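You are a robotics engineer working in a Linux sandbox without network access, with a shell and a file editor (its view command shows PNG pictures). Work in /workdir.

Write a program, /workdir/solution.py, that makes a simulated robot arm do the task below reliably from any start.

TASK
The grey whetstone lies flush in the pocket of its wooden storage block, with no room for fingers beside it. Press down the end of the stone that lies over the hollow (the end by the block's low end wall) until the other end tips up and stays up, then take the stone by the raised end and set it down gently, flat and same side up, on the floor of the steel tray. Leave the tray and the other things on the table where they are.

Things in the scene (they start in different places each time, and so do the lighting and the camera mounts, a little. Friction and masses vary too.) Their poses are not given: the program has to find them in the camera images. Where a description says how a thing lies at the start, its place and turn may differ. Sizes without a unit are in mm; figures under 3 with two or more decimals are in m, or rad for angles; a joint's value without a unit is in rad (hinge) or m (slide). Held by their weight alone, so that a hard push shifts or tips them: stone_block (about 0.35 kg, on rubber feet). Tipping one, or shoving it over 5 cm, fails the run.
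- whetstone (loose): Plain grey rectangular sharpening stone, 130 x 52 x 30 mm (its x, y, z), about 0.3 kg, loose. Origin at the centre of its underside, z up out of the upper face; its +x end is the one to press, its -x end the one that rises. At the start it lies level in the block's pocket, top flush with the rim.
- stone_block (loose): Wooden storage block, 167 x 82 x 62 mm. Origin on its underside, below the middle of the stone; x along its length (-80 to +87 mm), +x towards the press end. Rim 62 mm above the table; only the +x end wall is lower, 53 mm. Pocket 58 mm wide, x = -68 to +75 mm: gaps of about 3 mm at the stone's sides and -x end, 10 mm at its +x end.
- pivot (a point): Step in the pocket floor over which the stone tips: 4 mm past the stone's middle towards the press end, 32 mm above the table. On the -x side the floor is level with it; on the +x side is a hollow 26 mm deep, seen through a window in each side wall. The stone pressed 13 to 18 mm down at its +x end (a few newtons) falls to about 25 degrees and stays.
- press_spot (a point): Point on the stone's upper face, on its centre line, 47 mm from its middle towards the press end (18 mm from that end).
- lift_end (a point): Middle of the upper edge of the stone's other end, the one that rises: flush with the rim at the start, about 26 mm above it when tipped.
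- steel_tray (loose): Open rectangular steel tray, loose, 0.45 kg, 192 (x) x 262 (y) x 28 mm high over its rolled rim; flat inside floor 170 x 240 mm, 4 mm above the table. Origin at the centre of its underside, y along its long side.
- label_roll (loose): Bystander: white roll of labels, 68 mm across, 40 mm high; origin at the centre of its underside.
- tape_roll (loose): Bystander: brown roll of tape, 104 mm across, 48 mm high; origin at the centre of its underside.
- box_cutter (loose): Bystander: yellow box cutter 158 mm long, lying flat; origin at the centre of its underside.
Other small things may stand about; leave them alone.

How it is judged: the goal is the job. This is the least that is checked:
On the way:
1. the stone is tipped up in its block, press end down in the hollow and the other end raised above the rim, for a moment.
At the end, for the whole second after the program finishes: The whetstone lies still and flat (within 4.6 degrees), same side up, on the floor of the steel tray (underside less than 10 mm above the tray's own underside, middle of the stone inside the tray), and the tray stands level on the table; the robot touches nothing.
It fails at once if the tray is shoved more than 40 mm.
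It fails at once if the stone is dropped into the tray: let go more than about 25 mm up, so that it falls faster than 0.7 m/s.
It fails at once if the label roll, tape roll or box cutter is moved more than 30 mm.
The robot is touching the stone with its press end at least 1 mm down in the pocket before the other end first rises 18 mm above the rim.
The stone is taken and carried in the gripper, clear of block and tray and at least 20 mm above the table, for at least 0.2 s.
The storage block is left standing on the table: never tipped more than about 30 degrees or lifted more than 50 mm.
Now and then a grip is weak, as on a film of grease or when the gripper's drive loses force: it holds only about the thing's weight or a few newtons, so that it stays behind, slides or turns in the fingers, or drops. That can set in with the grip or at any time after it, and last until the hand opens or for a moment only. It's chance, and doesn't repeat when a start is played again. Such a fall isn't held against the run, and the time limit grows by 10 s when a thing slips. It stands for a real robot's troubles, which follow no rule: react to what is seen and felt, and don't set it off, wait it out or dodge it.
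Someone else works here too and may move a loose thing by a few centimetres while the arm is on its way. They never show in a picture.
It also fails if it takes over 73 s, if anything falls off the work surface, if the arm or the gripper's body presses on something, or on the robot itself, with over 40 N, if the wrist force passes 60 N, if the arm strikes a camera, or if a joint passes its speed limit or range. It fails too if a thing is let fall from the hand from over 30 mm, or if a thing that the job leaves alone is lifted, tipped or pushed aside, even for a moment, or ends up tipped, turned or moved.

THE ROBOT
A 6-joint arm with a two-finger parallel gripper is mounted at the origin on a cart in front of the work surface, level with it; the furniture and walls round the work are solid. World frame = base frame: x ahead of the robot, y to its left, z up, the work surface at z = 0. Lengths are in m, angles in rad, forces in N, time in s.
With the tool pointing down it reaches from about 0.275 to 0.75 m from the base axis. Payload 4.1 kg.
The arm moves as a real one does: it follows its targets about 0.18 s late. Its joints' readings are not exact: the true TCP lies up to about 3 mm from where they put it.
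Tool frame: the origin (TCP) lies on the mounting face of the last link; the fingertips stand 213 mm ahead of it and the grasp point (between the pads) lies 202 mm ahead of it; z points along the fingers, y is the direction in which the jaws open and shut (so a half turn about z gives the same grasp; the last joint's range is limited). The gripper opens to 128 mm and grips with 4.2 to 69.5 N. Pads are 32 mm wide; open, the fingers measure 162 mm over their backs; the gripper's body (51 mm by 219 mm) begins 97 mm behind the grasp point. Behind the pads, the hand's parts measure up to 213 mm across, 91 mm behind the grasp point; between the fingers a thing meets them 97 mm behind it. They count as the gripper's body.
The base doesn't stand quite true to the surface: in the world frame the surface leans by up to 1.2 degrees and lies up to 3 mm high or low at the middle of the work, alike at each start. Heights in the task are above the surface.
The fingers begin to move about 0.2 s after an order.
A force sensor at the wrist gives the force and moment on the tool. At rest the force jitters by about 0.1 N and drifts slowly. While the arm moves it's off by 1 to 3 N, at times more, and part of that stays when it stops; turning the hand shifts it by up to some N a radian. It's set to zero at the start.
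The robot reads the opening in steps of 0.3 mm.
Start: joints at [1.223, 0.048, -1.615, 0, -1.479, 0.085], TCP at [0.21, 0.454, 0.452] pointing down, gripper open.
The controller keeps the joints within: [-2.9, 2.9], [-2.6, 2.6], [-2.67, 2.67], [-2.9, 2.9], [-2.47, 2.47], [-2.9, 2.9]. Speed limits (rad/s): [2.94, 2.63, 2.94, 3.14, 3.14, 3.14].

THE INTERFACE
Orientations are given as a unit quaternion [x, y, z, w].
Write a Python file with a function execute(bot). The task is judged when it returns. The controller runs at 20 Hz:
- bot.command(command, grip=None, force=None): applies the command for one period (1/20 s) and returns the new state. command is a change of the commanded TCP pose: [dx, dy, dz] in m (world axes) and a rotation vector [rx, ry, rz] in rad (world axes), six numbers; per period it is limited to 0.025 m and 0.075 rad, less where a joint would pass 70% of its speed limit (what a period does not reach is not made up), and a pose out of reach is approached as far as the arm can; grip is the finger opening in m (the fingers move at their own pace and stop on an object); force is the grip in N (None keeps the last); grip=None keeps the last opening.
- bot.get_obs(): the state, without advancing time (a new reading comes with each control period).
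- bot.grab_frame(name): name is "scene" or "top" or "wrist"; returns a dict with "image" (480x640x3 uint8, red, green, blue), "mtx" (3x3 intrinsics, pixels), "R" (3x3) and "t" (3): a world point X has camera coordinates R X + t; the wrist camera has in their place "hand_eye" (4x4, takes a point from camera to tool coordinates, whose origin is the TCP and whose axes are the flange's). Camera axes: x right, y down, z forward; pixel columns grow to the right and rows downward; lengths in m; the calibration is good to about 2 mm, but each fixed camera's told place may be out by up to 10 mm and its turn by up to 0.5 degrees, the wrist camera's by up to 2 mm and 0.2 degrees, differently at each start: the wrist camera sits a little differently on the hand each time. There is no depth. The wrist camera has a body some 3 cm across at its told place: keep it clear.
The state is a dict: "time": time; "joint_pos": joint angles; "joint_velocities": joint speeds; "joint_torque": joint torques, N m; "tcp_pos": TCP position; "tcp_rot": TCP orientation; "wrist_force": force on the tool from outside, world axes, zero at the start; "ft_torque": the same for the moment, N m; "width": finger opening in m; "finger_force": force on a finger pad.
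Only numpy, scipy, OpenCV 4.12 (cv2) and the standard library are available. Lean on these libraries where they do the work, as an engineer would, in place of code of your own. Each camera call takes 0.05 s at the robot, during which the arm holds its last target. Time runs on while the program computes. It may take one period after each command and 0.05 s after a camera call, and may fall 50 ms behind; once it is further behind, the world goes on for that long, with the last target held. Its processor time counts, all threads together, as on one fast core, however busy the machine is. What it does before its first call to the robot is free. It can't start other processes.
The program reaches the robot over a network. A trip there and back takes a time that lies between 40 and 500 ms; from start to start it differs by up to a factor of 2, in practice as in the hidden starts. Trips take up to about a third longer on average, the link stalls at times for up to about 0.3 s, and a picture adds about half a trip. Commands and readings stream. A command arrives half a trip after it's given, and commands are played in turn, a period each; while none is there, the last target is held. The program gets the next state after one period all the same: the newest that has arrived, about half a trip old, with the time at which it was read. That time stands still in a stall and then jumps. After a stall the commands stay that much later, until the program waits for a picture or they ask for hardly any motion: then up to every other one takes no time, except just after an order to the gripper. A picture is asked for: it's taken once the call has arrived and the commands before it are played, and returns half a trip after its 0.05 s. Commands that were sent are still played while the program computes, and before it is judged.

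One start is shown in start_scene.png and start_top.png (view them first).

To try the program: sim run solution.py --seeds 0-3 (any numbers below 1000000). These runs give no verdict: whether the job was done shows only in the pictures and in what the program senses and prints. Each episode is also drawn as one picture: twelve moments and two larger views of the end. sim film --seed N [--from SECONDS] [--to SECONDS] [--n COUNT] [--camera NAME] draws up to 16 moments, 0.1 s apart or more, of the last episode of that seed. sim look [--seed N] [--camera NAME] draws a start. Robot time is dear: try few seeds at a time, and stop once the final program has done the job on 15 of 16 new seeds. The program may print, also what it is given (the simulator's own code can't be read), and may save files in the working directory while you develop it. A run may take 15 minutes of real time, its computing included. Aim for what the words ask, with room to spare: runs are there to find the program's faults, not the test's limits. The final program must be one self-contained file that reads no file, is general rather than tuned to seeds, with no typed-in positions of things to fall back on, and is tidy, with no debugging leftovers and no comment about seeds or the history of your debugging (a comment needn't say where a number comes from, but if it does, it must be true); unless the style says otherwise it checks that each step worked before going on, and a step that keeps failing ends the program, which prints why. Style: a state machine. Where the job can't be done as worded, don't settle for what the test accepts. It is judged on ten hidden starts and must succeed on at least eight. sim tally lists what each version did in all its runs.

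View /workdir/start_scene.png

View /workdir/start_top.png

```bash
cd /workdir; ls -la; sim --help; sim run --help; sim look --help; sim film --help; nproc; python3 -c "import cv2,scipy,numpy;print(cv2.__version__,scipy.__version__,numpy.__version__)"
```

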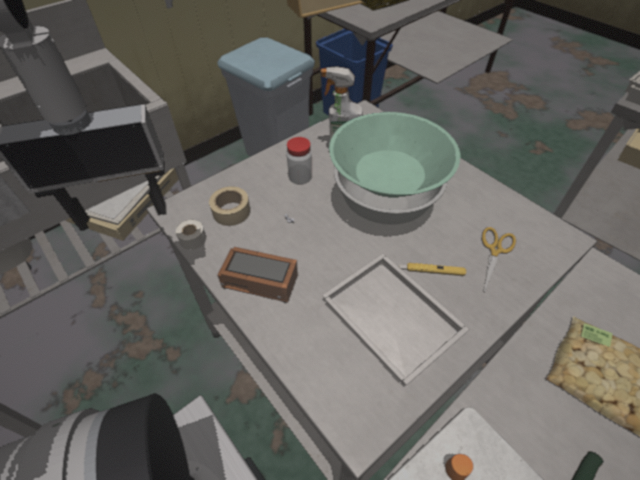

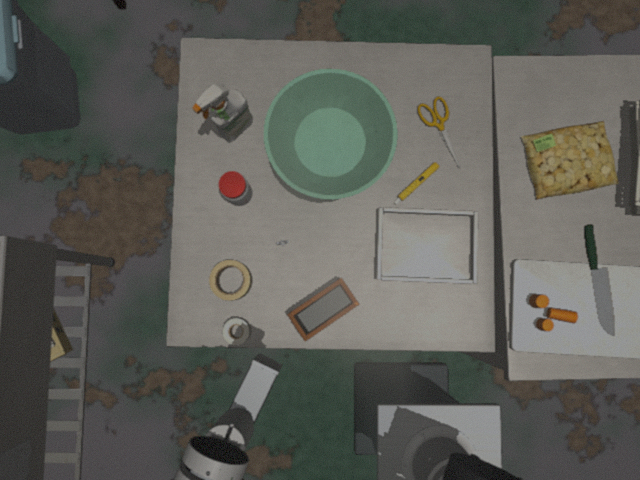

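```text
total 892
drwxr-xr-x  3 agent agent   4096 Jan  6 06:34 .
drwxr-xr-x 23 root  root    4096 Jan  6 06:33 ..
drwxr-xr-x  2 agent agent   4096 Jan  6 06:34 pics
-rw-r--r--  1 agent agent 395251 Jan  1  1970 start_scene.png
-rw-r--r--  1 agent agent 501591 Jan  1  1970 start_top.png
usage: sim [-h] {run,look,film,tally} ...

positional arguments:
  {run,look,film,tally}

options:
  -h, --help            show this help message and exit
usage: sim run [-h] [--seeds SEEDS] [--film] program

positional arguments:
  program

options:
  -h, --help     show this help message and exit
  --seeds SEEDS
  --film
usage: sim look [-h] [--seed SEED] [--camera CAMERA]

options:
  -h, --help       show this help message and exit
  --seed SEED
  --camera CAMERA
usage: sim film [-h] [--seed SEED] [--from START] [--to STOP] [--n N]
                [--camera CAMERA]

options:
  -h, --help       show this help message and exit
  --seed SEED
  --from START
  --to STOP
  --n N
  --camera CAMERA
4
4.12.0 1.16.1 2.3.5
```

```bash
cd /workdir; for s in 1 2 3 4 5 6 7 8; do sim look --seed $s --camera top; done; sim look --seed 1 --camera wrist; sim look --seed 1; ls pics; sim tally
```

```text
picture: /workdir/pics/look_1.png
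picture: /workdir/pics/look_2.png
picture: /workdir/pics/look_3.png
picture: /workdir/pics/look_4.png
picture: /workdir/pics/look_5.png
picture: /workdir/pics/look_6.png
picture: /workdir/pics/look_7.png
picture: /workdir/pics/look_8.png
picture: /workdir/pics/look_9.png
picture: /workdir/pics/look_10.png
look_1.png
look_10.png
look_2.png
look_3.png
look_4.png
look_5.png
look_6.png
look_7.png
look_8.png
look_9.png
no runs yet
```

```bash
cd /workdir; python3 -c "
import cv2,numpy as np
I=[cv2.imread(f'pics/look_{i}.png') for i in range(1,11)]
print([i.shape for i in I])
I=[cv2.resize(i,(640,480)) for i in I]
cv2.imwrite('m.png',np.vstack([np.hstack(I[0:3]),np.hstack(I[3:6]),np.hstack(I[6:9])]))"
```

View /workdir/m.png

```text
[(480, 640, 3), (480, 640, 3), (480, 640, 3), (480, 640, 3), (480, 640, 3), (480, 640, 3), (480, 640, 3), (480, 640, 3), (480, 640, 3), (480, 640, 3)]
```

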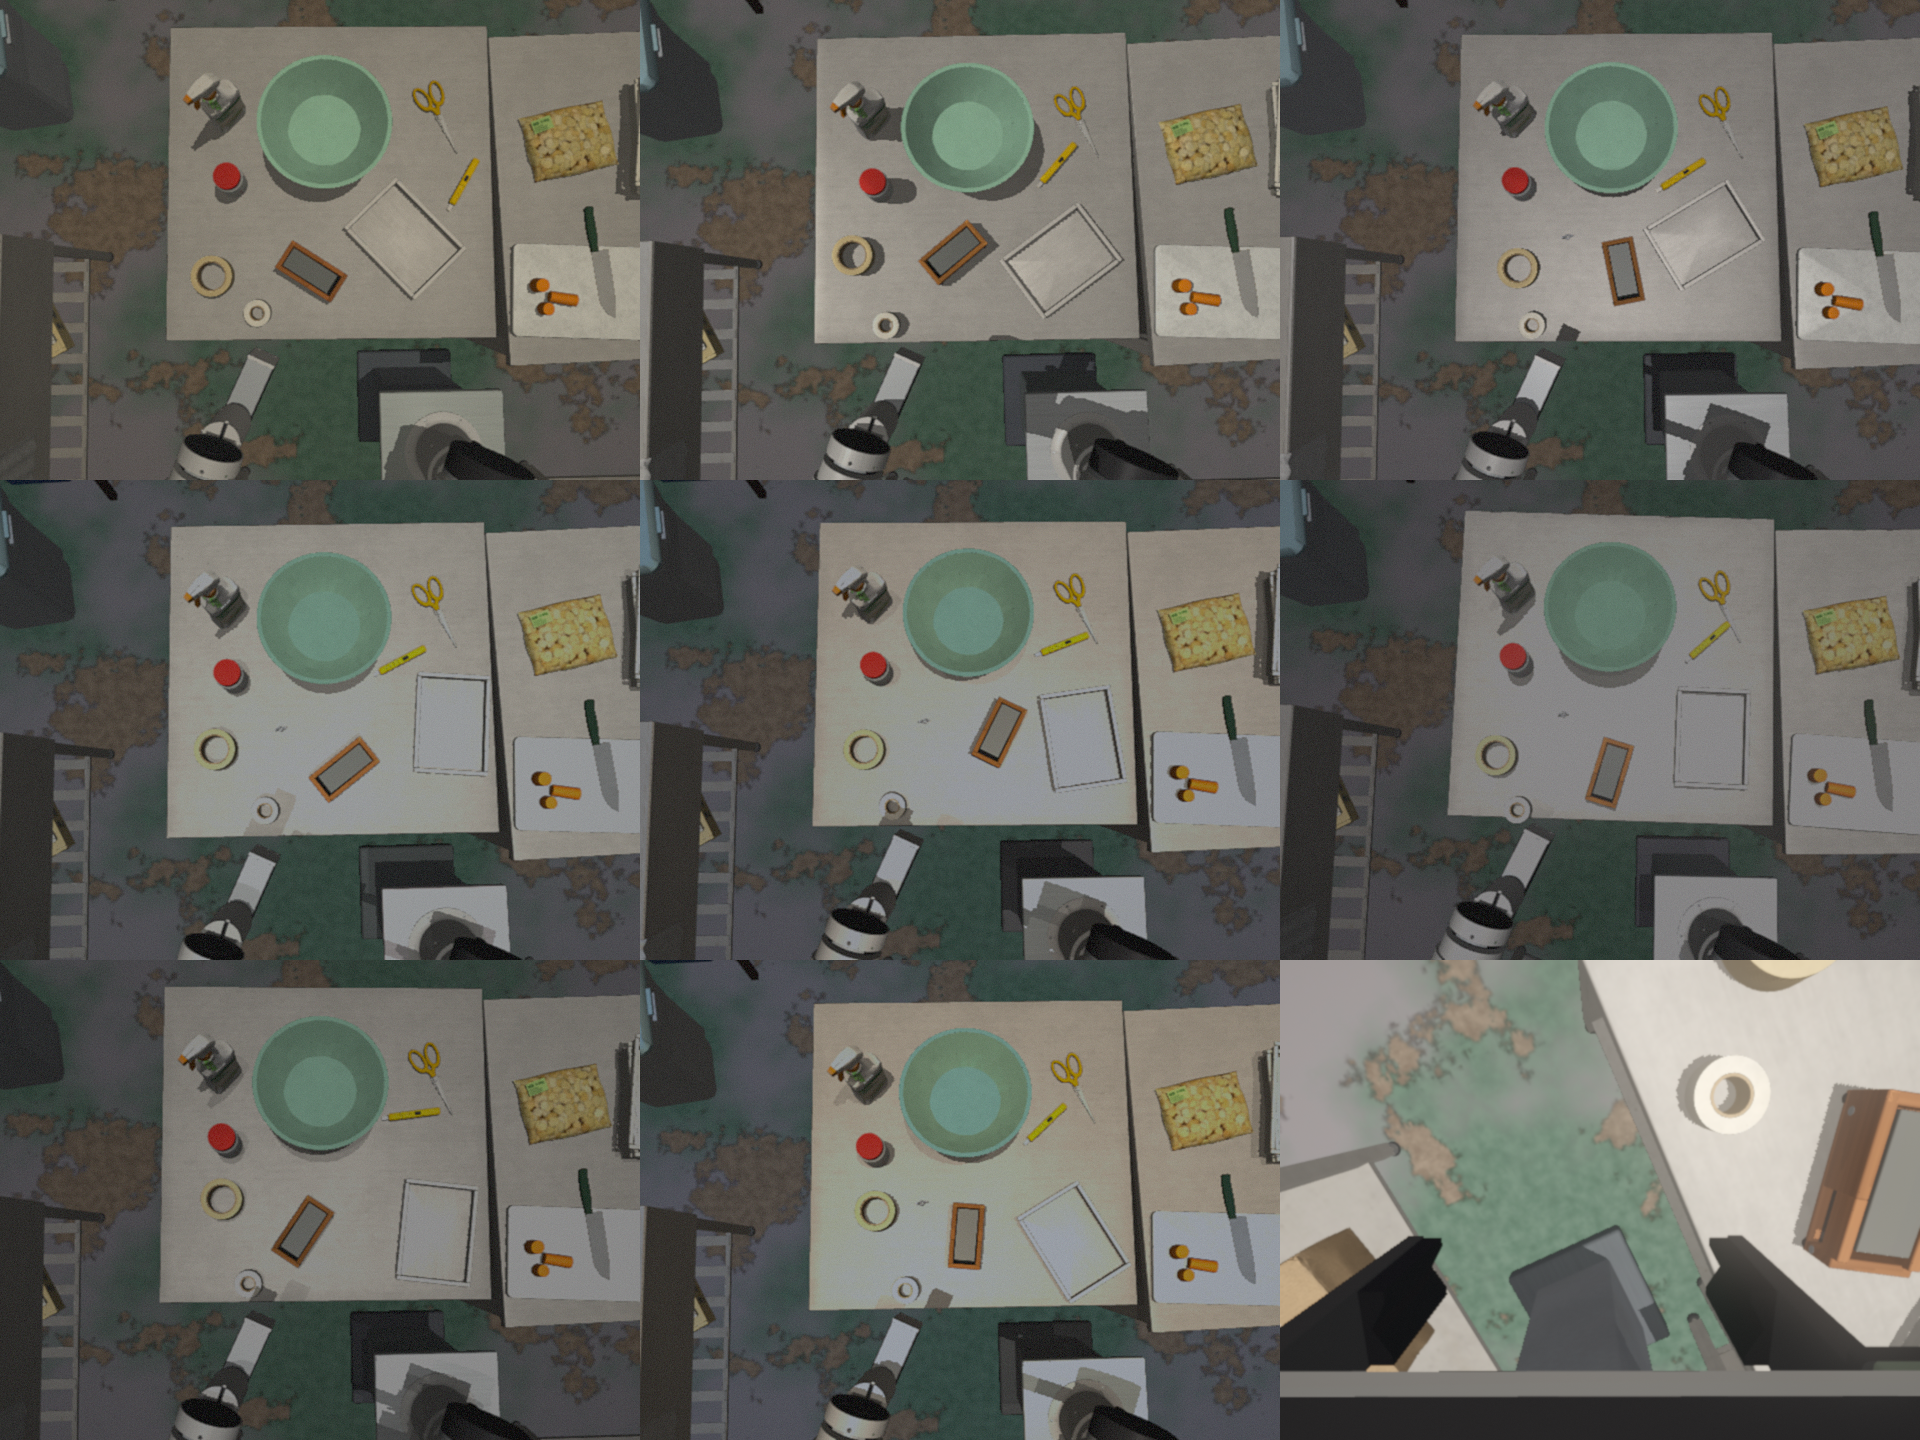

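```bash
cd /workdir; mkdir -p d; cat > probe0.py <<'E'
import numpy as np, pickle, time
def execute(bot):
    np.set_printoptions(precision=4,suppress=True)
    o=bot.get_obs(); print(o)
    F={}
    for n in ('top','scene','wrist'):
        F[n]=bot.grab_frame(n); print(n,{k:v for k,v in F[n].items() if k!='image'}, bot.get_obs()['time'])
    for i in range(30):
        o=bot.command([0]*6,grip=0.0,force=20); print(round(o['time'],2),o['width'],o['finger_force'])
    F['wrist_closed']=bot.grab_frame('wrist')
    F['scene2']=bot.grab_frame('scene')
    pickle.dump((o,F),open('d/p0.pkl','wb'))
E
sim run probe0.py --seeds 1; ls d pics
```

```text
seed 1: ran (4.22 s)
  peaks (forces smoothed over 0.04 s; joint_speed as a share of its limit): {'wrist_N': 0.03, 'joint_speed': 0.0}
  printed:
    {'time': 0.0, 'joint_pos': array([ 1.2229,  0.0482, -1.6145,  0.0001, -1.4789,  0.0849]), 'joint_velocities': array([-0.0005,  0.0004, -0.0016, -0.0001,  0.0019,  0.0019]), 'joint_torque': array([ -0.4394, -36.9634,  32.1356,  -1.479 ,   0.0346,   0.0078]), 'tcp_pos': array([0.2097, 0.4539, 0.4518]), 'tcp_rot': array([ 0.8424,  0.5388, -0.    , -0.    ]), 'wrist_force': array([0., 0., 0.]), 'ft_torque': array([0.0117, 0.0078, 0.0044]), 'finger_force': 0.0, 'width': 0.128436}
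    top {'mtx': array([[523.1135,   0.    , 330.2739],
           [  0.    , 523.1135, 243.6035],
           [  0.    ,   0.    ,   1.    ]]), 'R': array([[-0.0191, -0.9998, -0.0006],
           [-0.9982,  0.0191, -0.056 ],
           [ 0.056 , -0.0005, -0.9984]]), 't': array([0.3015, 0.5244, 1.3459])} 0.2083
    scene {'mtx': array([[411.2862,   0.    , 316.2986],
           [  0.    , 411.2862, 241.4718],
           [  0.    ,   0.    ,   1.    ]]), 'R': array([[ 0.7804, -0.6251, -0.0153],
           [-0.478 , -0.5806, -0.6591],
           [ 0.4031,  0.5217, -0.7519]]), 't': array([-0.2605,  0.4907,  0.6604])} 0.475
    wrist {'mtx': array([[423.4521,   0.    , 317.2551],
           [  0.    , 423.4521, 246.2592],
           [  0.    ,   0.    ,   1.    ]]), 'hand_eye': array([[-0.0009, -0.9663, -0.2574,  0.0807],
           [ 1.    , -0.0007, -0.001 ,  0.01  ],
           [ 0.0007, -0.2574,  0.9663,  0.0197],
           [ 0.    ,  0.    ,  0.    ,  1.    ]])} 0.75
    0.78 0.128436 0.0
    0.88 0.128436 0.0
    0.92 0.128436 0.0
    0.97 0.128436 0.0
    1.02 0.128436 0.0
    1.04 0.128436 0.0
    1.13 0.128158 0.0
    1.18 0.12259799999999998 0.0
    1.23 0.113702 0.0
    1.27 0.10730799999999999 0.0
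    1.33 0.09340799999999999 0.0
    1.38 0.08478999999999999 0.0
    1.43 0.074226 0.0
    1.47 0.06533 0.0
    1.51 0.056434 0.0
    1.56 0.045869999999999994 0.0
    1.62 0.03336 0.0
    1.65 0.02641 0.0
    1.7 0.015846 0.0
    1.77 0.0036139999999999996 0.0
    1.82 0.00139 0.0
    1.86 0.000556 0.0
    1.91 0.000556 0.0
    1.96 0.000556 0.0
    2.02 0.000556 0.0
    2.08 0.000556 0.0
    2.13 0.000556 0.0
    2.18 0.000556 0.0
    2.19 0.000556 0.0
    2.24 0.000556 0.0
seed 1 drawn, picture: /workdir/pics/film_1_1.png
1 run
d:
p0.pkl

pics:
film_1_1.png
look_1.png
look_10.png
look_2.png
look_3.png
look_4.png
look_5.png
look_6.png
look_7.png
look_8.png
look_9.png
```

```bash
cd /workdir; python3 -c "
import cv2,numpy as np,pickle
o,F=pickle.load(open('d/p0.pkl','rb'))
g=lambda n:F[n]['image'][...,::-1]
cv2.imwrite('m.png',np.vstack([np.hstack([g('wrist'),g('wrist_closed')]),np.hstack([g('scene'),g('scene2')])]))"
```

View /workdir/m.png

View /workdir/pics/film_1_1.png

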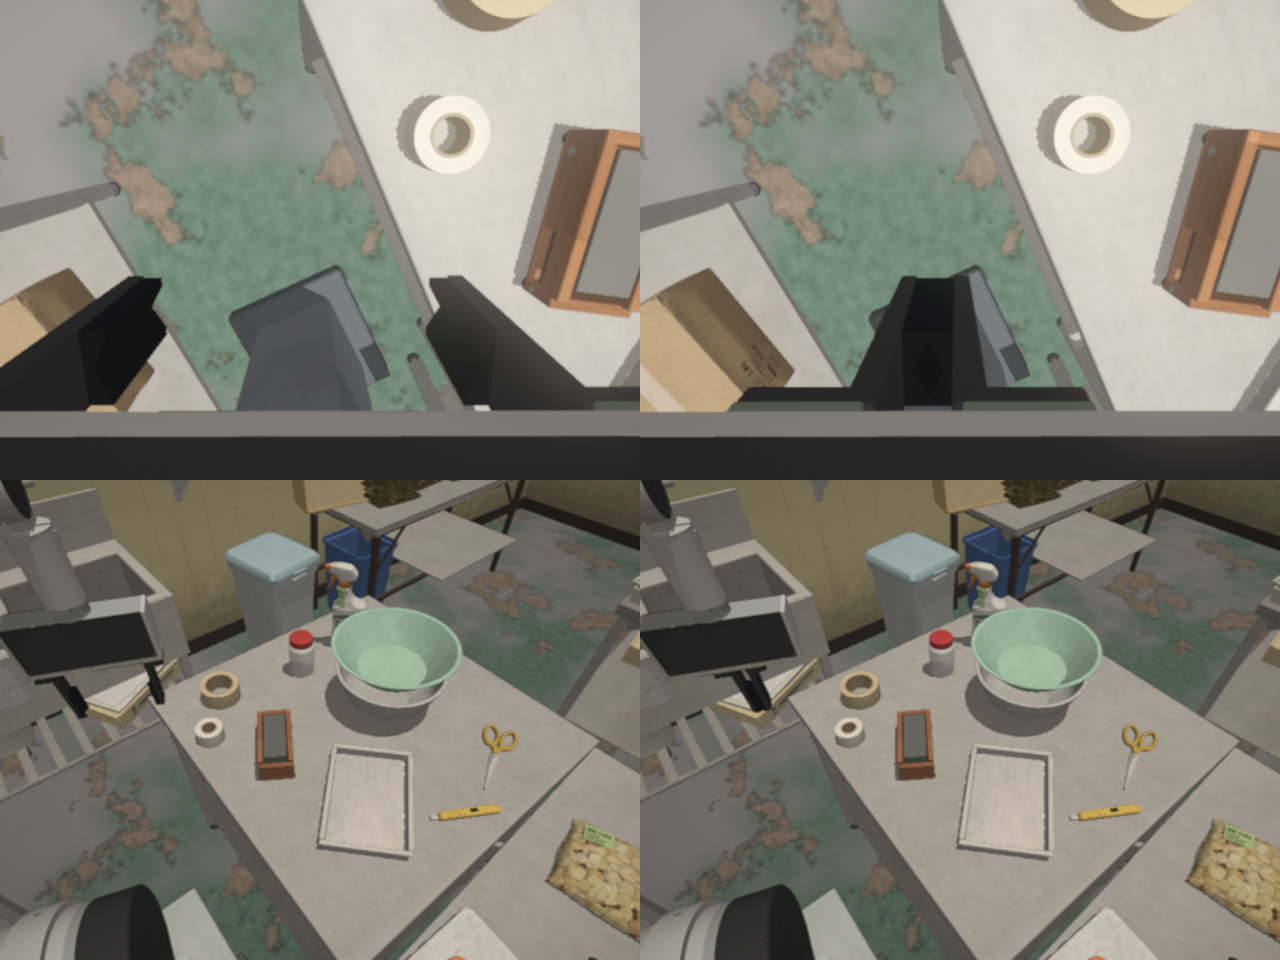

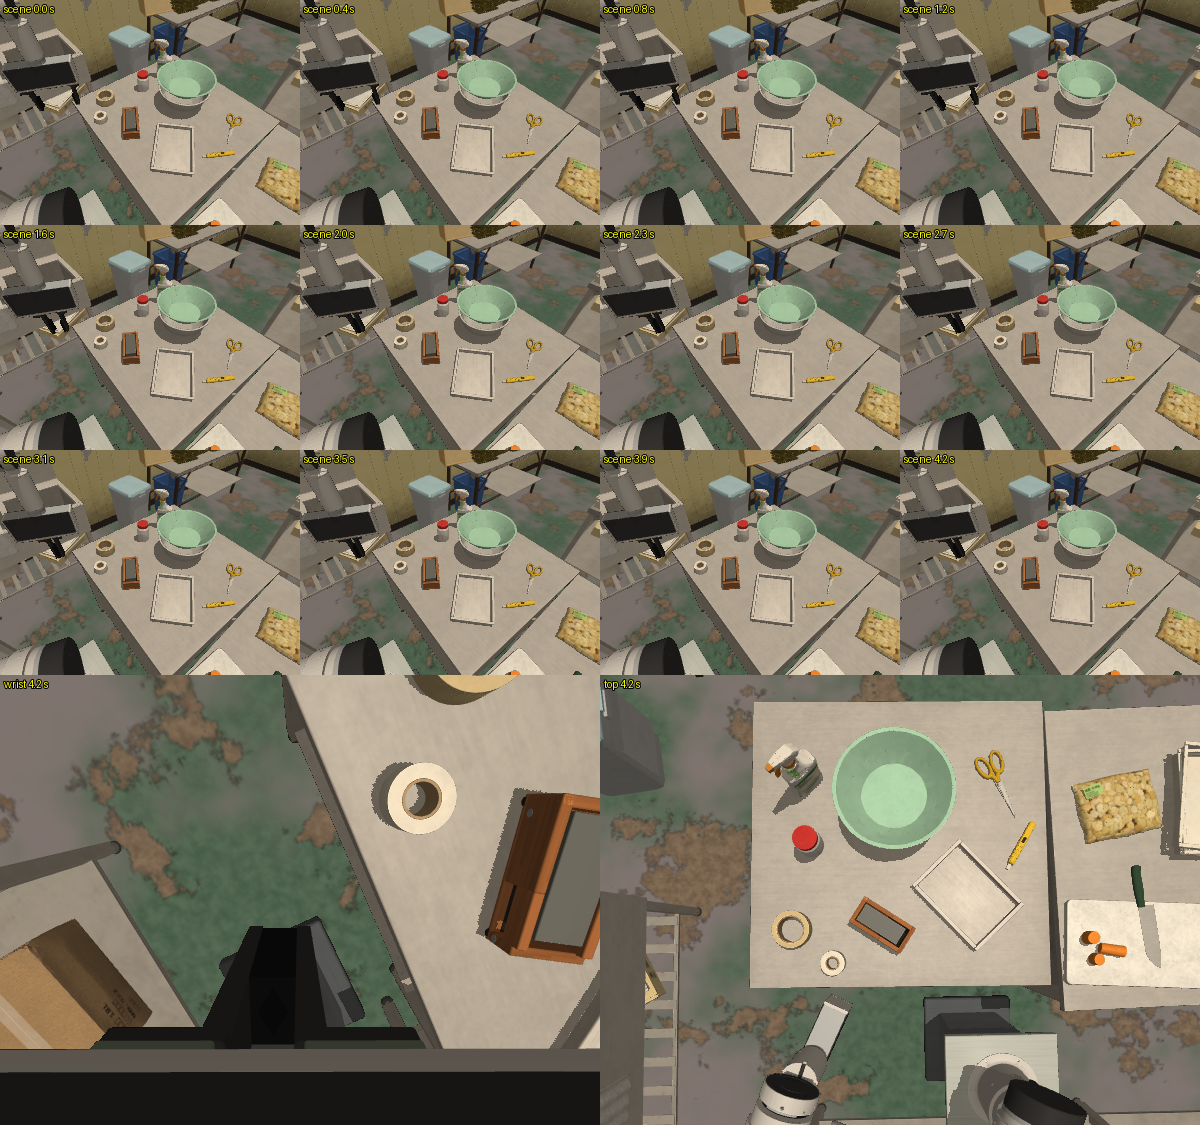

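```bash
cd /workdir; for s in 9 10 11 12 13 14 15 16 17 18 19 20 21 22 23 24; do sim look --seed $s --camera top >/dev/null; done; python3 -c "
import cv2,numpy as np,pickle
I=[cv2.imread(f'pics/look_{i}.png')[20:380,150:550] for i in range(11,27)]
cv2.imwrite('m.png',np.vstack([np.hstack(I[i:i+4]) for i in range(0,16,4)]))
o,F=pickle.load(open('d/p0.pkl','rb'))
a=cv2.resize(F['top']['image'][160:340,250:490,::-1],None,fx=4,fy=4,interpolation=cv2.INTER_CUBIC)
b=cv2.resize(F['scene']['image'][120:390,220:490,::-1],(720,720),interpolation=cv2.INTER_CUBIC)
cv2.imwrite('m2.png',np.hstack([a,b]))
"
```

View /workdir/m.png

View /workdir/m2.png

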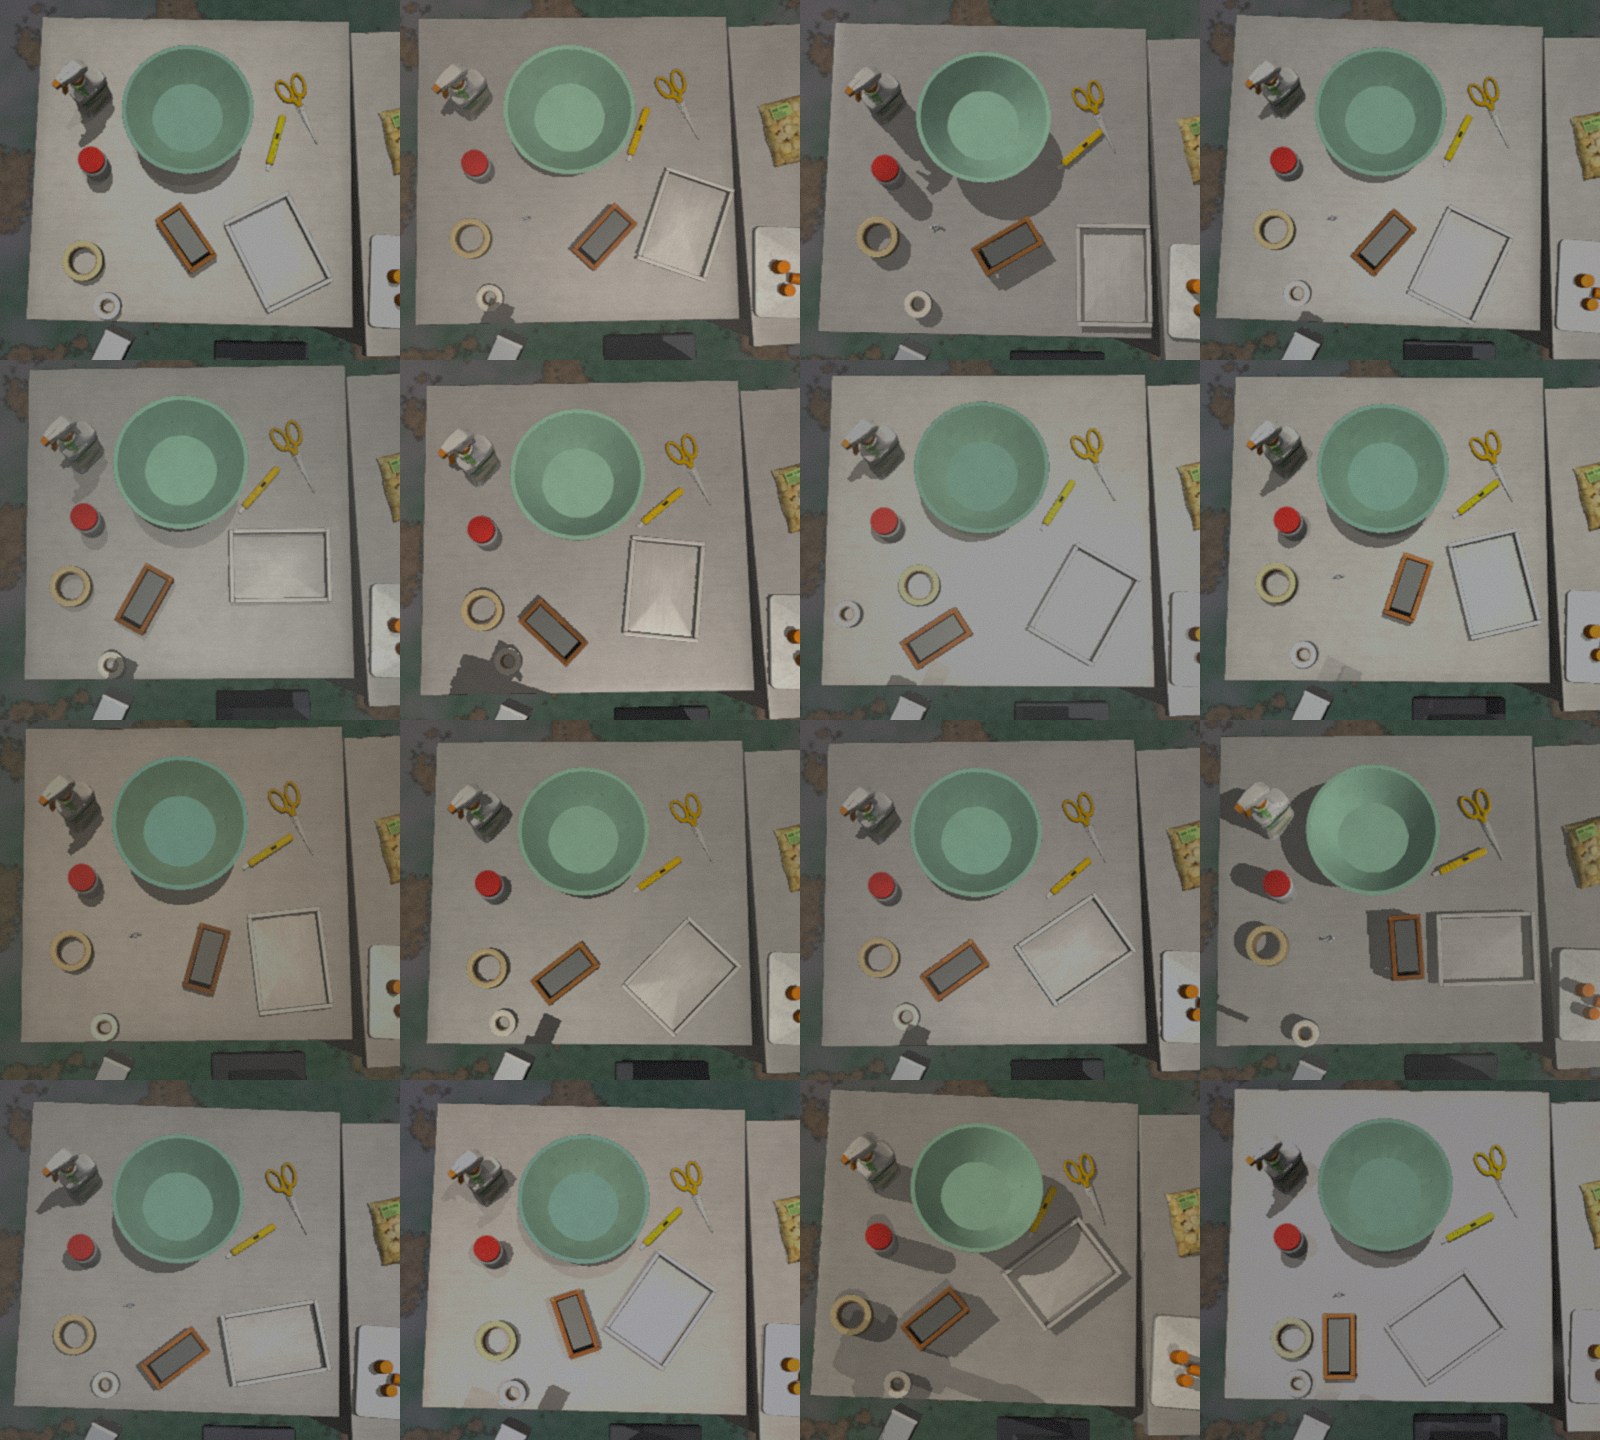

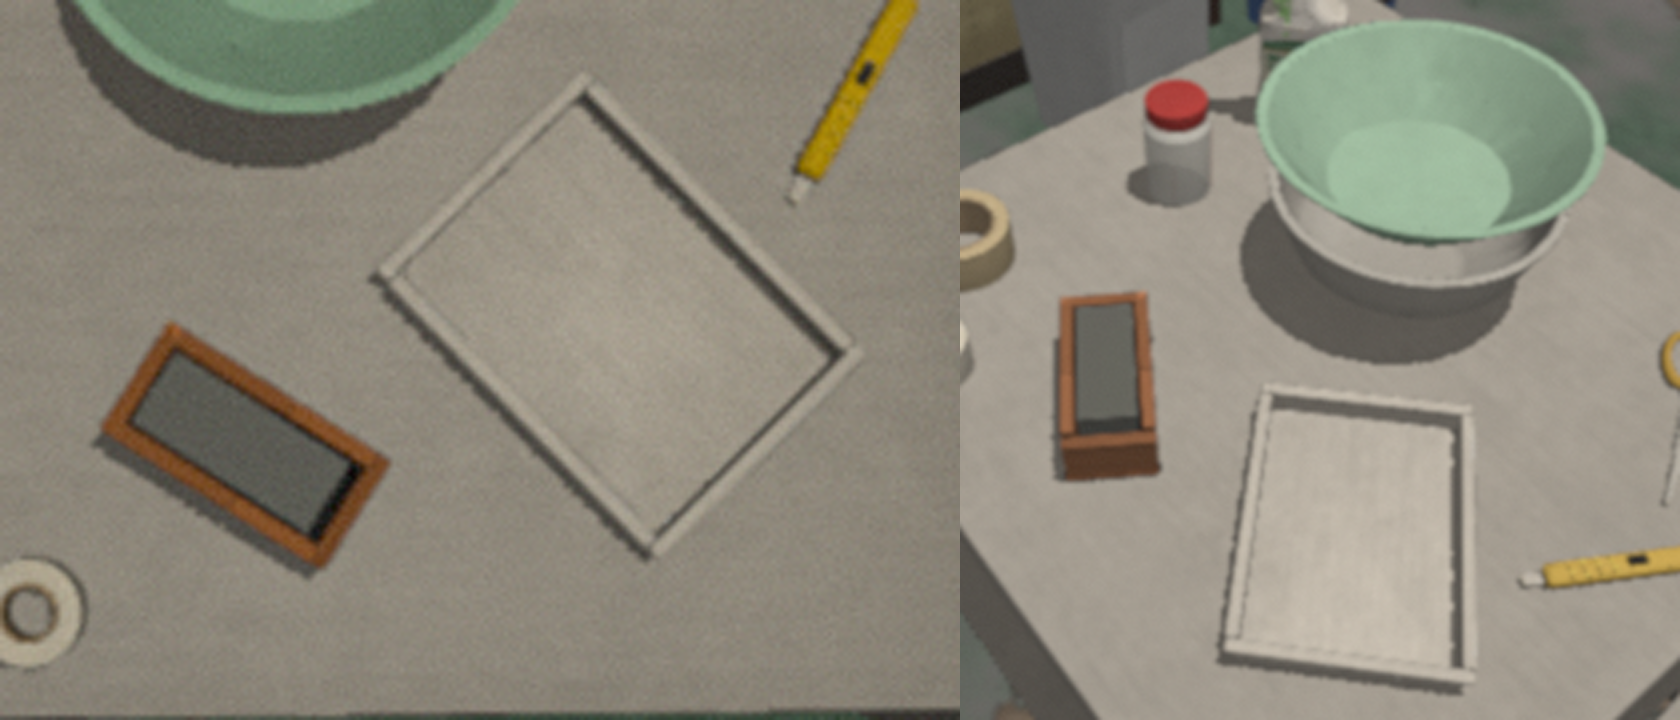

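```bash
cd /workdir; cat > v0.py <<'E'
import numpy as np, cv2
from scipy.spatial.transform import Rotation as Rot
cv2.setNumThreads(1)
def rz(a): return Rot.from_euler('z',a).as_matrix()
class View:
    def __init__(s,f,obs=None):
        s.img=f['image']; s.K=np.array(f['mtx'])
        if 'hand_eye' in f:
            H=np.array(f['hand_eye']); Rt=Rot.from_quat(obs['tcp_rot']).as_matrix()
            Rc=Rt@H[:3,:3]; c=obs['tcp_pos']+Rt@H[:3,3]
            s.R=Rc.T; s.t=-Rc.T@c
        else: s.R=np.array(f['R']); s.t=np.array(f['t'])
        s.eye=-s.R.T@s.t
    def project(s,P):
        q=(P@s.R.T+s.t)@s.K.T; return q[...,:2]/q[...,2:]
    def plan(s,img,centre,yaw,size,res):
        w,h=size; A=rz(yaw)
        o=centre-A@[(w-1)/2*res,(h-1)/2*res,0]
        H=s.K@np.column_stack([s.R@A[:,0]*res,s.R@A[:,1]*res,s.R@o+s.t])
        return cv2.warpPerspective(img,H,(w,h),flags=cv2.INTER_LINEAR|cv2.WARP_INVERSE_MAP,borderMode=cv2.BORDER_REPLICATE)
def find_block(v):
    res=.002;n=(300,600);c=np.array([.5,.1,.058])
    im=cv2.GaussianBlur(v.plan(v.img,c,0,n,res).astype(np.float32),(0,0),.8)+4
    red=np.log(im[...,0]/im[...,1]); red-=np.median(red)
    m=cv2.morphologyEx((red>.25).astype(np.uint8),cv2.MORPH_CLOSE,np.ones((3,3)))
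    best=None
    for k in cv2.findContours(m,cv2.RETR_LIST,cv2.CHAIN_APPROX_SIMPLE)[0]:
        (u,w),(a,b),ang=cv2.minAreaRect(k)
        if a<b:a,b,ang=b,a,ang+90
        e=abs(a*res-.169)+abs(b*res-.084)
        if best is None or e<best[0]: best=(e,c+[(u-(n[0]-1)/2)*res,(w-(n[1]-1)/2)*res,0],np.radians(ang))
    return best
def find_tray(v,c,reach,yaws,res):
    g=np.log(cv2.cvtColor(v.img,cv2.COLOR_RGB2GRAY).astype(np.float32)+10)
    n=int(2*(reach+.14)/res)|1; out=[]
    for yaw in yaws:
        im=v.plan(g,c,yaw,(n,n),res)
        sides=[]
        for ax,(half,length) in enumerate([(.096,.24),(.131,.17)]):
            d=cv2.Sobel(im,cv2.CV_32F,1-ax,ax)/8
            L=int(length/res/4)|1
            k=lambda L:(1,L) if ax==0 else (L,1)
            d=np.minimum(np.abs(cv2.blur(d,k(L))),.04)
            d=cv2.blur(d,k(3*L))
            for sg in(-1,1):
                sides.append(sum(np.roll(d,-sg*int(round((half-i)/res)),1-ax) for i in (0,.011)))
        sc=np.sqrt(np.sqrt(np.maximum(sides[0]*sides[1]*sides[2]*sides[3],0)))
        m=int(.14/res); sc=sc[m:-m,m:-m]
        _,s,_,(u,w)=cv2.minMaxLoc(sc)
        out.append((s,c+rz(yaw)@[(u+m-n//2)*res,(w+m-n//2)*res,0],yaw))
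    return sorted(out,key=lambda a:-a[0])
E
cat > t0.py <<'E'
from v0 import *
import pickle,time
o,F=pickle.load(open('d/p0.pkl','rb'))
T=[]
for i in list(range(1,9))+list(range(11,27)):
    f=dict(F['top']); f['image']=cv2.imread(f'pics/look_{i}.png')[...,::-1].copy(); v=View(f)
    t=time.process_time(); b=find_block(v); t1=time.process_time()
    r=find_tray(v,np.array([.5,.1,.026]),.35,np.radians(np.arange(0,180,3)),.003); t2=time.process_time()
    sec=[x[0] for x in r if np.linalg.norm(x[1]-r[0][1])>.03]
    print(i,np.round(b[0],4),b[1].round(3),round(np.degrees(b[2])),'|',round(r[0][0],3),round(sec[0],3),r[0][1].round(3),round(np.degrees(r[0][2])),round(t1-t,3),round(t2-t1,3))
    im=f['image'][...,::-1].copy()
    for c,y,(a,bb) in((b[1],b[2],(.0835,.041)),(r[0][1],r[0][2],(.096,.131))):
        P=c+np.array([[a,bb,0],[-a,bb,0],[-a,-bb,0],[a,-bb,0]])@rz(y).T
        cv2.polylines(im,[v.project(P).round().astype(np.int32)],True,(255,0,0))
    T.append(im[130:370,190:510])
cv2.imwrite('m.png',np.vstack([np.hstack(T[i:i+6]) for i in range(0,24,6)]))
# bowl
vt,vs=View(F['top']),View(F['scene'])
for z in (.12,.14,.16,.18,.2,.22):
    s=''
    for v in (vt,vs):
        im=v.plan(v.img,np.array([.7,.3,z]),0,(251,251),.002).astype(float)
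        m=((im[...,1]>im[...,0]*1.12)&(im[...,1]>70)).astype(np.uint8)
        k=max(cv2.findContours(m,cv2.RETR_LIST,cv2.CHAIN_APPROX_NONE)[0],key=cv2.contourArea)
        (u,w),r=cv2.minEnclosingCircle(k); s+=f' {.7+(u-125)*.002:.3f} {.3+(w-125)*.002:.3f} r {r*.002:.3f} |'
    print(z,s)
E
python3 t0.py
```

View /workdir/m.png

```text
1 0.0089 [0.46  0.342 0.058] 56 | 0.072 0.056 [0.534 0.107 0.026] 132 0.125 0.442
2 0.0114 [0.508 0.336 0.058] 129 | 0.078 0.057 [0.484 0.055 0.026] 36 0.016 0.356
3 0.0182 [0.459 0.261 0.058] 10 | 0.07 0.062 [0.551 0.053 0.026] 30 0.018 0.376
4 0.0078 [0.413 0.26  0.058] 128 | 0.07 0.058 [ 0.524 -0.015  0.026] 87 0.012 0.358
5 0.0134 [0.505 0.221 0.058] 153 | 0.069 0.063 [0.485 0.011 0.026] 96 0.015 0.311
6 0.0171 [0.406 0.297 0.058] 162 | 0.066 0.052 [0.491 0.037 0.026] 87 0.016 0.296
7 0.0099 [0.461 0.363 0.058] 145 | 0.075 0.063 [0.45  0.027 0.026] 84 0.133 0.349
8 0.0104 [0.447 0.303 0.058] 174 | 0.067 0.06 [0.427 0.034 0.026] 120 0.173 0.23
11 0.0137 [0.492 0.28  0.058] 33 | 0.071 0.055 [0.451 0.048 0.026] 114 0.054 0.235
12 0.0156 [0.495 0.233 0.058] 136 | 0.065 0.055 [0.532 0.024 0.026] 69 0.009 0.23
13 0.0073 [0.471 0.225 0.058] 119 | 0.078 0.054 [ 0.392 -0.047  0.026] 90 0.096 0.195
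14 0.0166 [0.481 0.285 0.058] 137 | 0.071 0.061 [0.425 0.091 0.026] 63 0.025 0.3
15 0.0129 [0.491 0.384 0.058] 150 | 0.077 0.056 [0.566 0.04  0.026] 0 0.008 0.215
16 0.0098 [0.409 0.363 0.058] 45 | 0.074 0.053 [0.513 0.084 0.026] 84 0.013 0.258
17 0.0085 [0.393 0.406 0.058] 122 | 0.072 0.052 [0.471 0.037 0.026] 60 0.042 0.169
18 0.0124 [0.517 0.222 0.058] 160 | 0.074 0.058 [0.523 0.007 0.026] 102 0.008 0.205
19 0.014 [0.489 0.227 0.058] 163 | 0.071 0.049 [0.479 0.013 0.026] 96 0.009 0.181
20 0.0139 [0.455 0.332 0.058] 127 | 0.068 0.059 [0.441 0.036 0.026] 45 0.006 0.172
21 0.0152 [0.463 0.359 0.058] 124 | 0.07 0.06 [0.511 0.05  0.026] 33 0.31 0.195
22 0.0116 [0.519 0.228 0.058] 3 | 0.077 0.053 [0.512 0.016 0.026] 0 0.009 0.208
23 0.0145 [0.393 0.308 0.058] 126 | 0.072 0.057 [0.422 0.054 0.026] 9 0.006 0.253
24 0.0126 [0.478 0.306 0.058] 17 | 0.07 0.054 [0.516 0.092 0.026] 54 0.008 0.188
25 0.0109 [0.493 0.407 0.058] 129 | 0.08 0.055 [0.608 0.074 0.026] 36 0.01 0.287
26 0.009 [0.423 0.397 0.058] 180 | 0.067 0.058 [0.46  0.128 0.026] 33 0.023 0.207
0.12  0.823 0.302 r 0.165 | 0.872 0.358 r 0.191 |
0.14  0.817 0.301 r 0.163 | 0.853 0.342 r 0.185 |
0.16  0.811 0.301 r 0.160 | 0.876 0.276 r 0.238 |
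0.18  0.805 0.301 r 0.157 | 0.866 0.265 r 0.231 |
0.2  0.799 0.301 r 0.155 | 0.857 0.254 r 0.224 |
0.22  0.794 0.301 r 0.152 | 0.847 0.243 r 0.219 |
```

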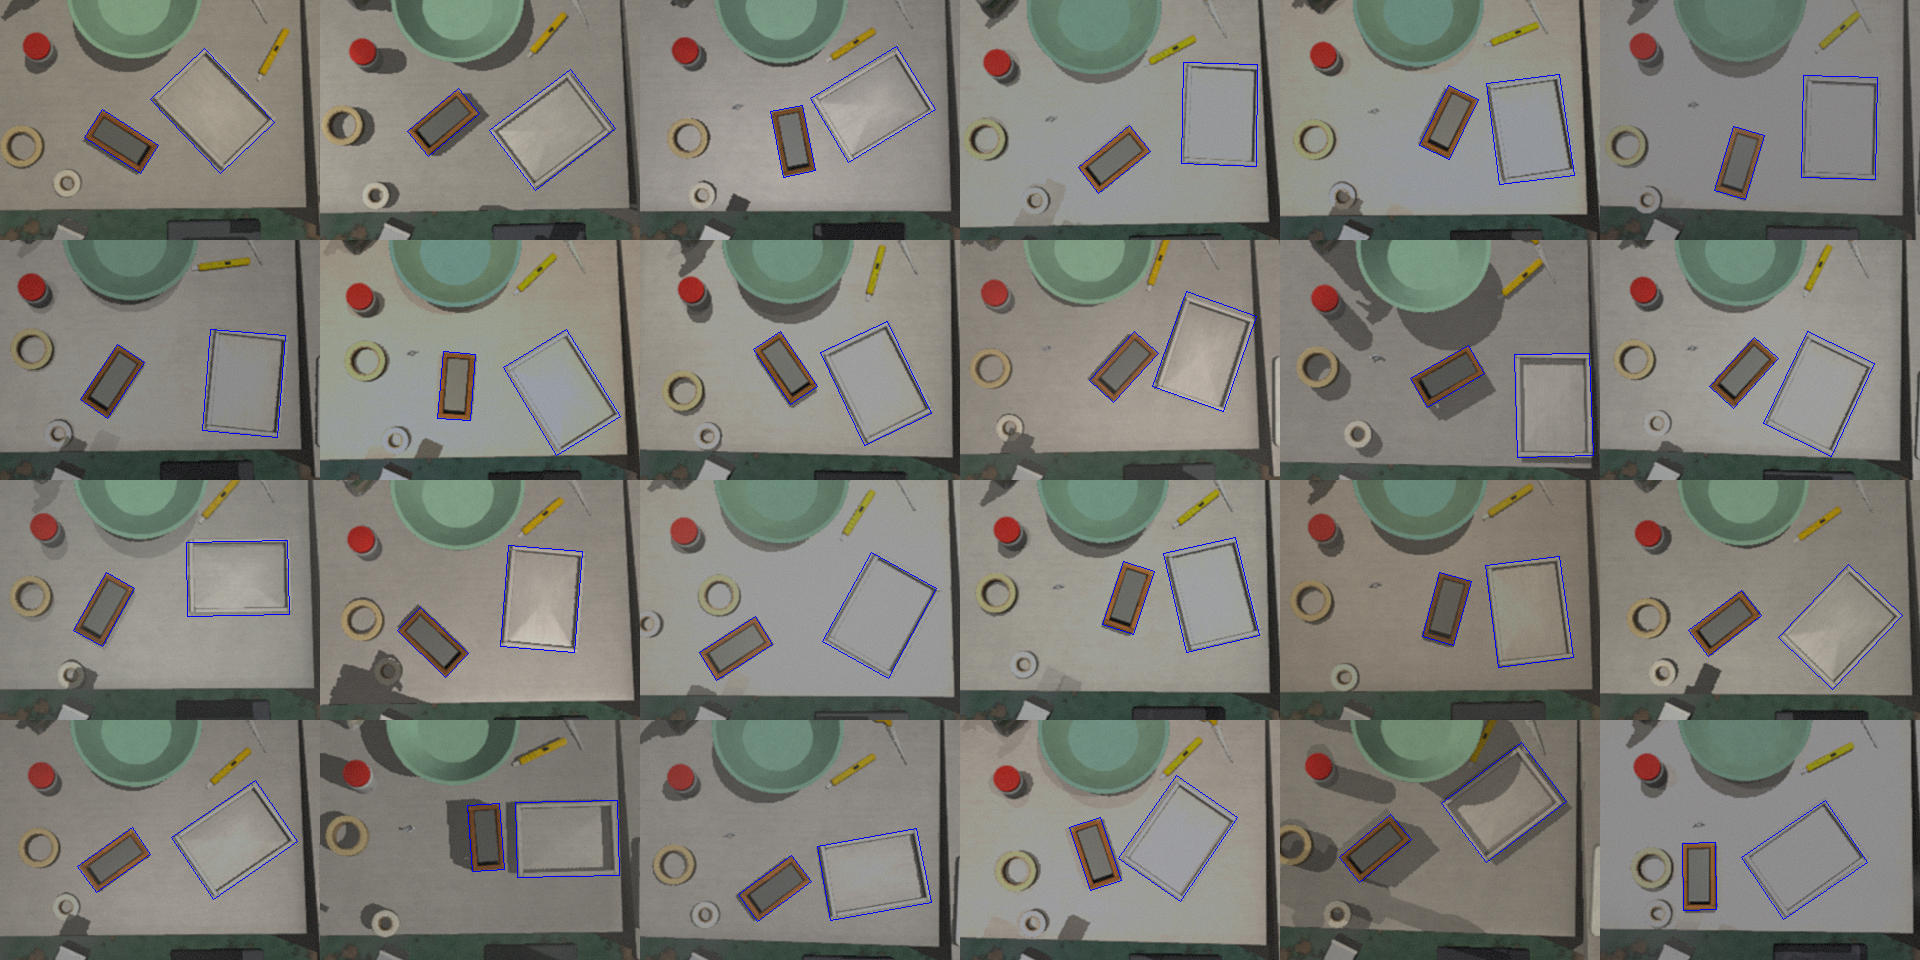

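```bash
cd /workdir; cat v0.py > probe1.py; cat >> probe1.py <<'E'
import pickle
def tool(yaw,lean=0): return rz(yaw)@Rot.from_euler('y',lean).as_matrix()@np.diag([1.,-1,-1])
def execute(bot):
    np.set_printoptions(precision=4,suppress=True)
    o=bot.get_obs(); S=dict(p=o['tcp_pos'].copy(),R=Rot.from_quat(o['tcp_rot']).as_matrix()); L=[];FR=[]
    def step(p,R,**k):
        o=bot.command(np.r_[p-S['p'],Rot.from_matrix(R@S['R'].T).as_rotvec()],**k); S['p'],S['R']=p,R; L.append((p,R,o)); return o
    def move(tip,R,v=.3,**k):
        R0=S['R']; t0=S['p']+R0[:,2]*.213; w=Rot.from_matrix(R@R0.T).as_rotvec()
        n=int(max(np.linalg.norm(tip-t0)/v,np.linalg.norm(w)/1.1,.25)*1.57*20)
        for i in range(1,n+1):
            s=.5-.5*np.cos(np.pi*i/n); Ri=Rot.from_rotvec(w*s).as_matrix()@R0
            step(t0+(tip-t0)*s-Ri[:,2]*.213,Ri,**k)
        for i in range(16): o=step(S['p'],S['R'])
        print(o['time'],o['tcp_pos']-S['p'],o['joint_pos'],o['wrist_force'],o['ft_torque'])
    def pic(n,tag):
        f=bot.grab_frame(n); o=bot.get_obs(); FR.append((tag,n,f,o)); return View(f,o)
    top=pic('top','start'); pic('scene','start')
    _,c,yaw=find_block(top); tr=find_tray(top,np.array([.5,.1,.026]),.35,np.radians(np.arange(0,180,3)),.003)[0]
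    yaw=(yaw+np.pi/2)%np.pi-np.pi/2; u=rz(yaw)[:,0]
    move(c-u*.04+[0,0,.08],tool(yaw)); pic('wrist','view'); pic('scene','view'); pic('top','view')
    move(c-u*.045+[0,0,.03],tool(yaw),grip=0,force=20); 
    for i in range(8): step(S['p'],S['R'])
    pic('wrist','hover')
    move(c+u*.03+[0,0,.06],tool(yaw,-.26),grip=.085); pic('wrist','tilt')
    y2=(tr[2])%np.pi-np.pi/2
    move(tr[1]+rz(y2)[:,0]*.045+[0,0,.1],tool(y2,.17),grip=.052); pic('wrist','tray'); pic('scene','tray'); pic('top','tray')
    pickle.dump((L,FR,c,yaw,tr),open(f'd/p1_{int(c[0]*1000)}.pkl','wb'))
E
sim run probe1.py --seeds 11; sim run probe1.py --seeds 15; ls d
```

```text
seed 11: ran (13.3 s, 0.11 s of it while the program computed)
  peaks (forces smoothed over 0.04 s; joint_speed as a share of its limit): {'wrist_N': 1.74, 'joint_speed': 0.58}
  printed:
    4.4833 [-0.0001  0.0001  0.0002] [ 0.5687  0.2344 -1.6206  0.0001 -1.2863  1.5988] [-0.0698  0.2986  0.5785] [ 0.005  -0.0089  0.0158]
    6.4917 [0.0005 0.0002 0.0016] [ 0.5774  0.2777 -1.6752 -0.0003 -1.1857  1.6079] [-0.6674  0.0495  0.088 ] [-0.021   0.0067  0.0036]
    8.3917 [ 0.0001 -0.     -0.0002] [ 0.6231  0.262  -1.6949 -0.2761 -1.2196  1.7538] [ 0.0149 -0.3338  0.262 ] [ 0.2791  0.1614 -0.0003]
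    11.0583 [-0.      0.0005  0.0005] [-0.0129  0.2455 -1.6455 -0.0025 -1.4195 -0.0132] [ 0.0963 -0.6356  0.2352] [ 0.0086 -0.23   -0.0117]
seed 11 drawn, picture: /workdir/pics/film_2_11.png
1 run
seed 15: ran (14.04 s, 0.19 s of it while the program computed)
  peaks (forces smoothed over 0.04 s; joint_speed as a share of its limit): {'wrist_N': 1.88, 'joint_speed': 0.4}
  printed:
    4.4 [-0.0001  0.      0.0001] [ 0.9219  0.352  -1.4765  0.0001 -1.313   1.9182] [-0.4721 -0.1366  0.2867] [ 0.0159 -0.0375 -0.0019]
    6.5417 [0.0003 0.0002 0.0012] [ 0.9295  0.396  -1.5261 -0.0003 -1.2174  1.9261] [-0.0586 -0.3018  0.1239] [-0.0149 -0.0081  0.0062]
    8.4333 [-0.     -0.     -0.0002] [ 0.9692  0.4038 -1.5126 -0.2461 -1.3344  2.0368] [-0.2162 -0.3127  0.5243] [ 0.2802  0.153  -0.027 ]
    11.5417 [-0.0005  0.0011  0.    ] [ 0.0457  0.3926 -1.4514  0.0917 -1.4418  0.5494] [-0.0524 -0.0767  0.3339] [-0.0959 -0.2147 -0.0196]
seed 15 drawn, picture: /workdir/pics/film_3_15.png
1 run
p0.pkl
p1_413.pkl
p1_505.pkl
```

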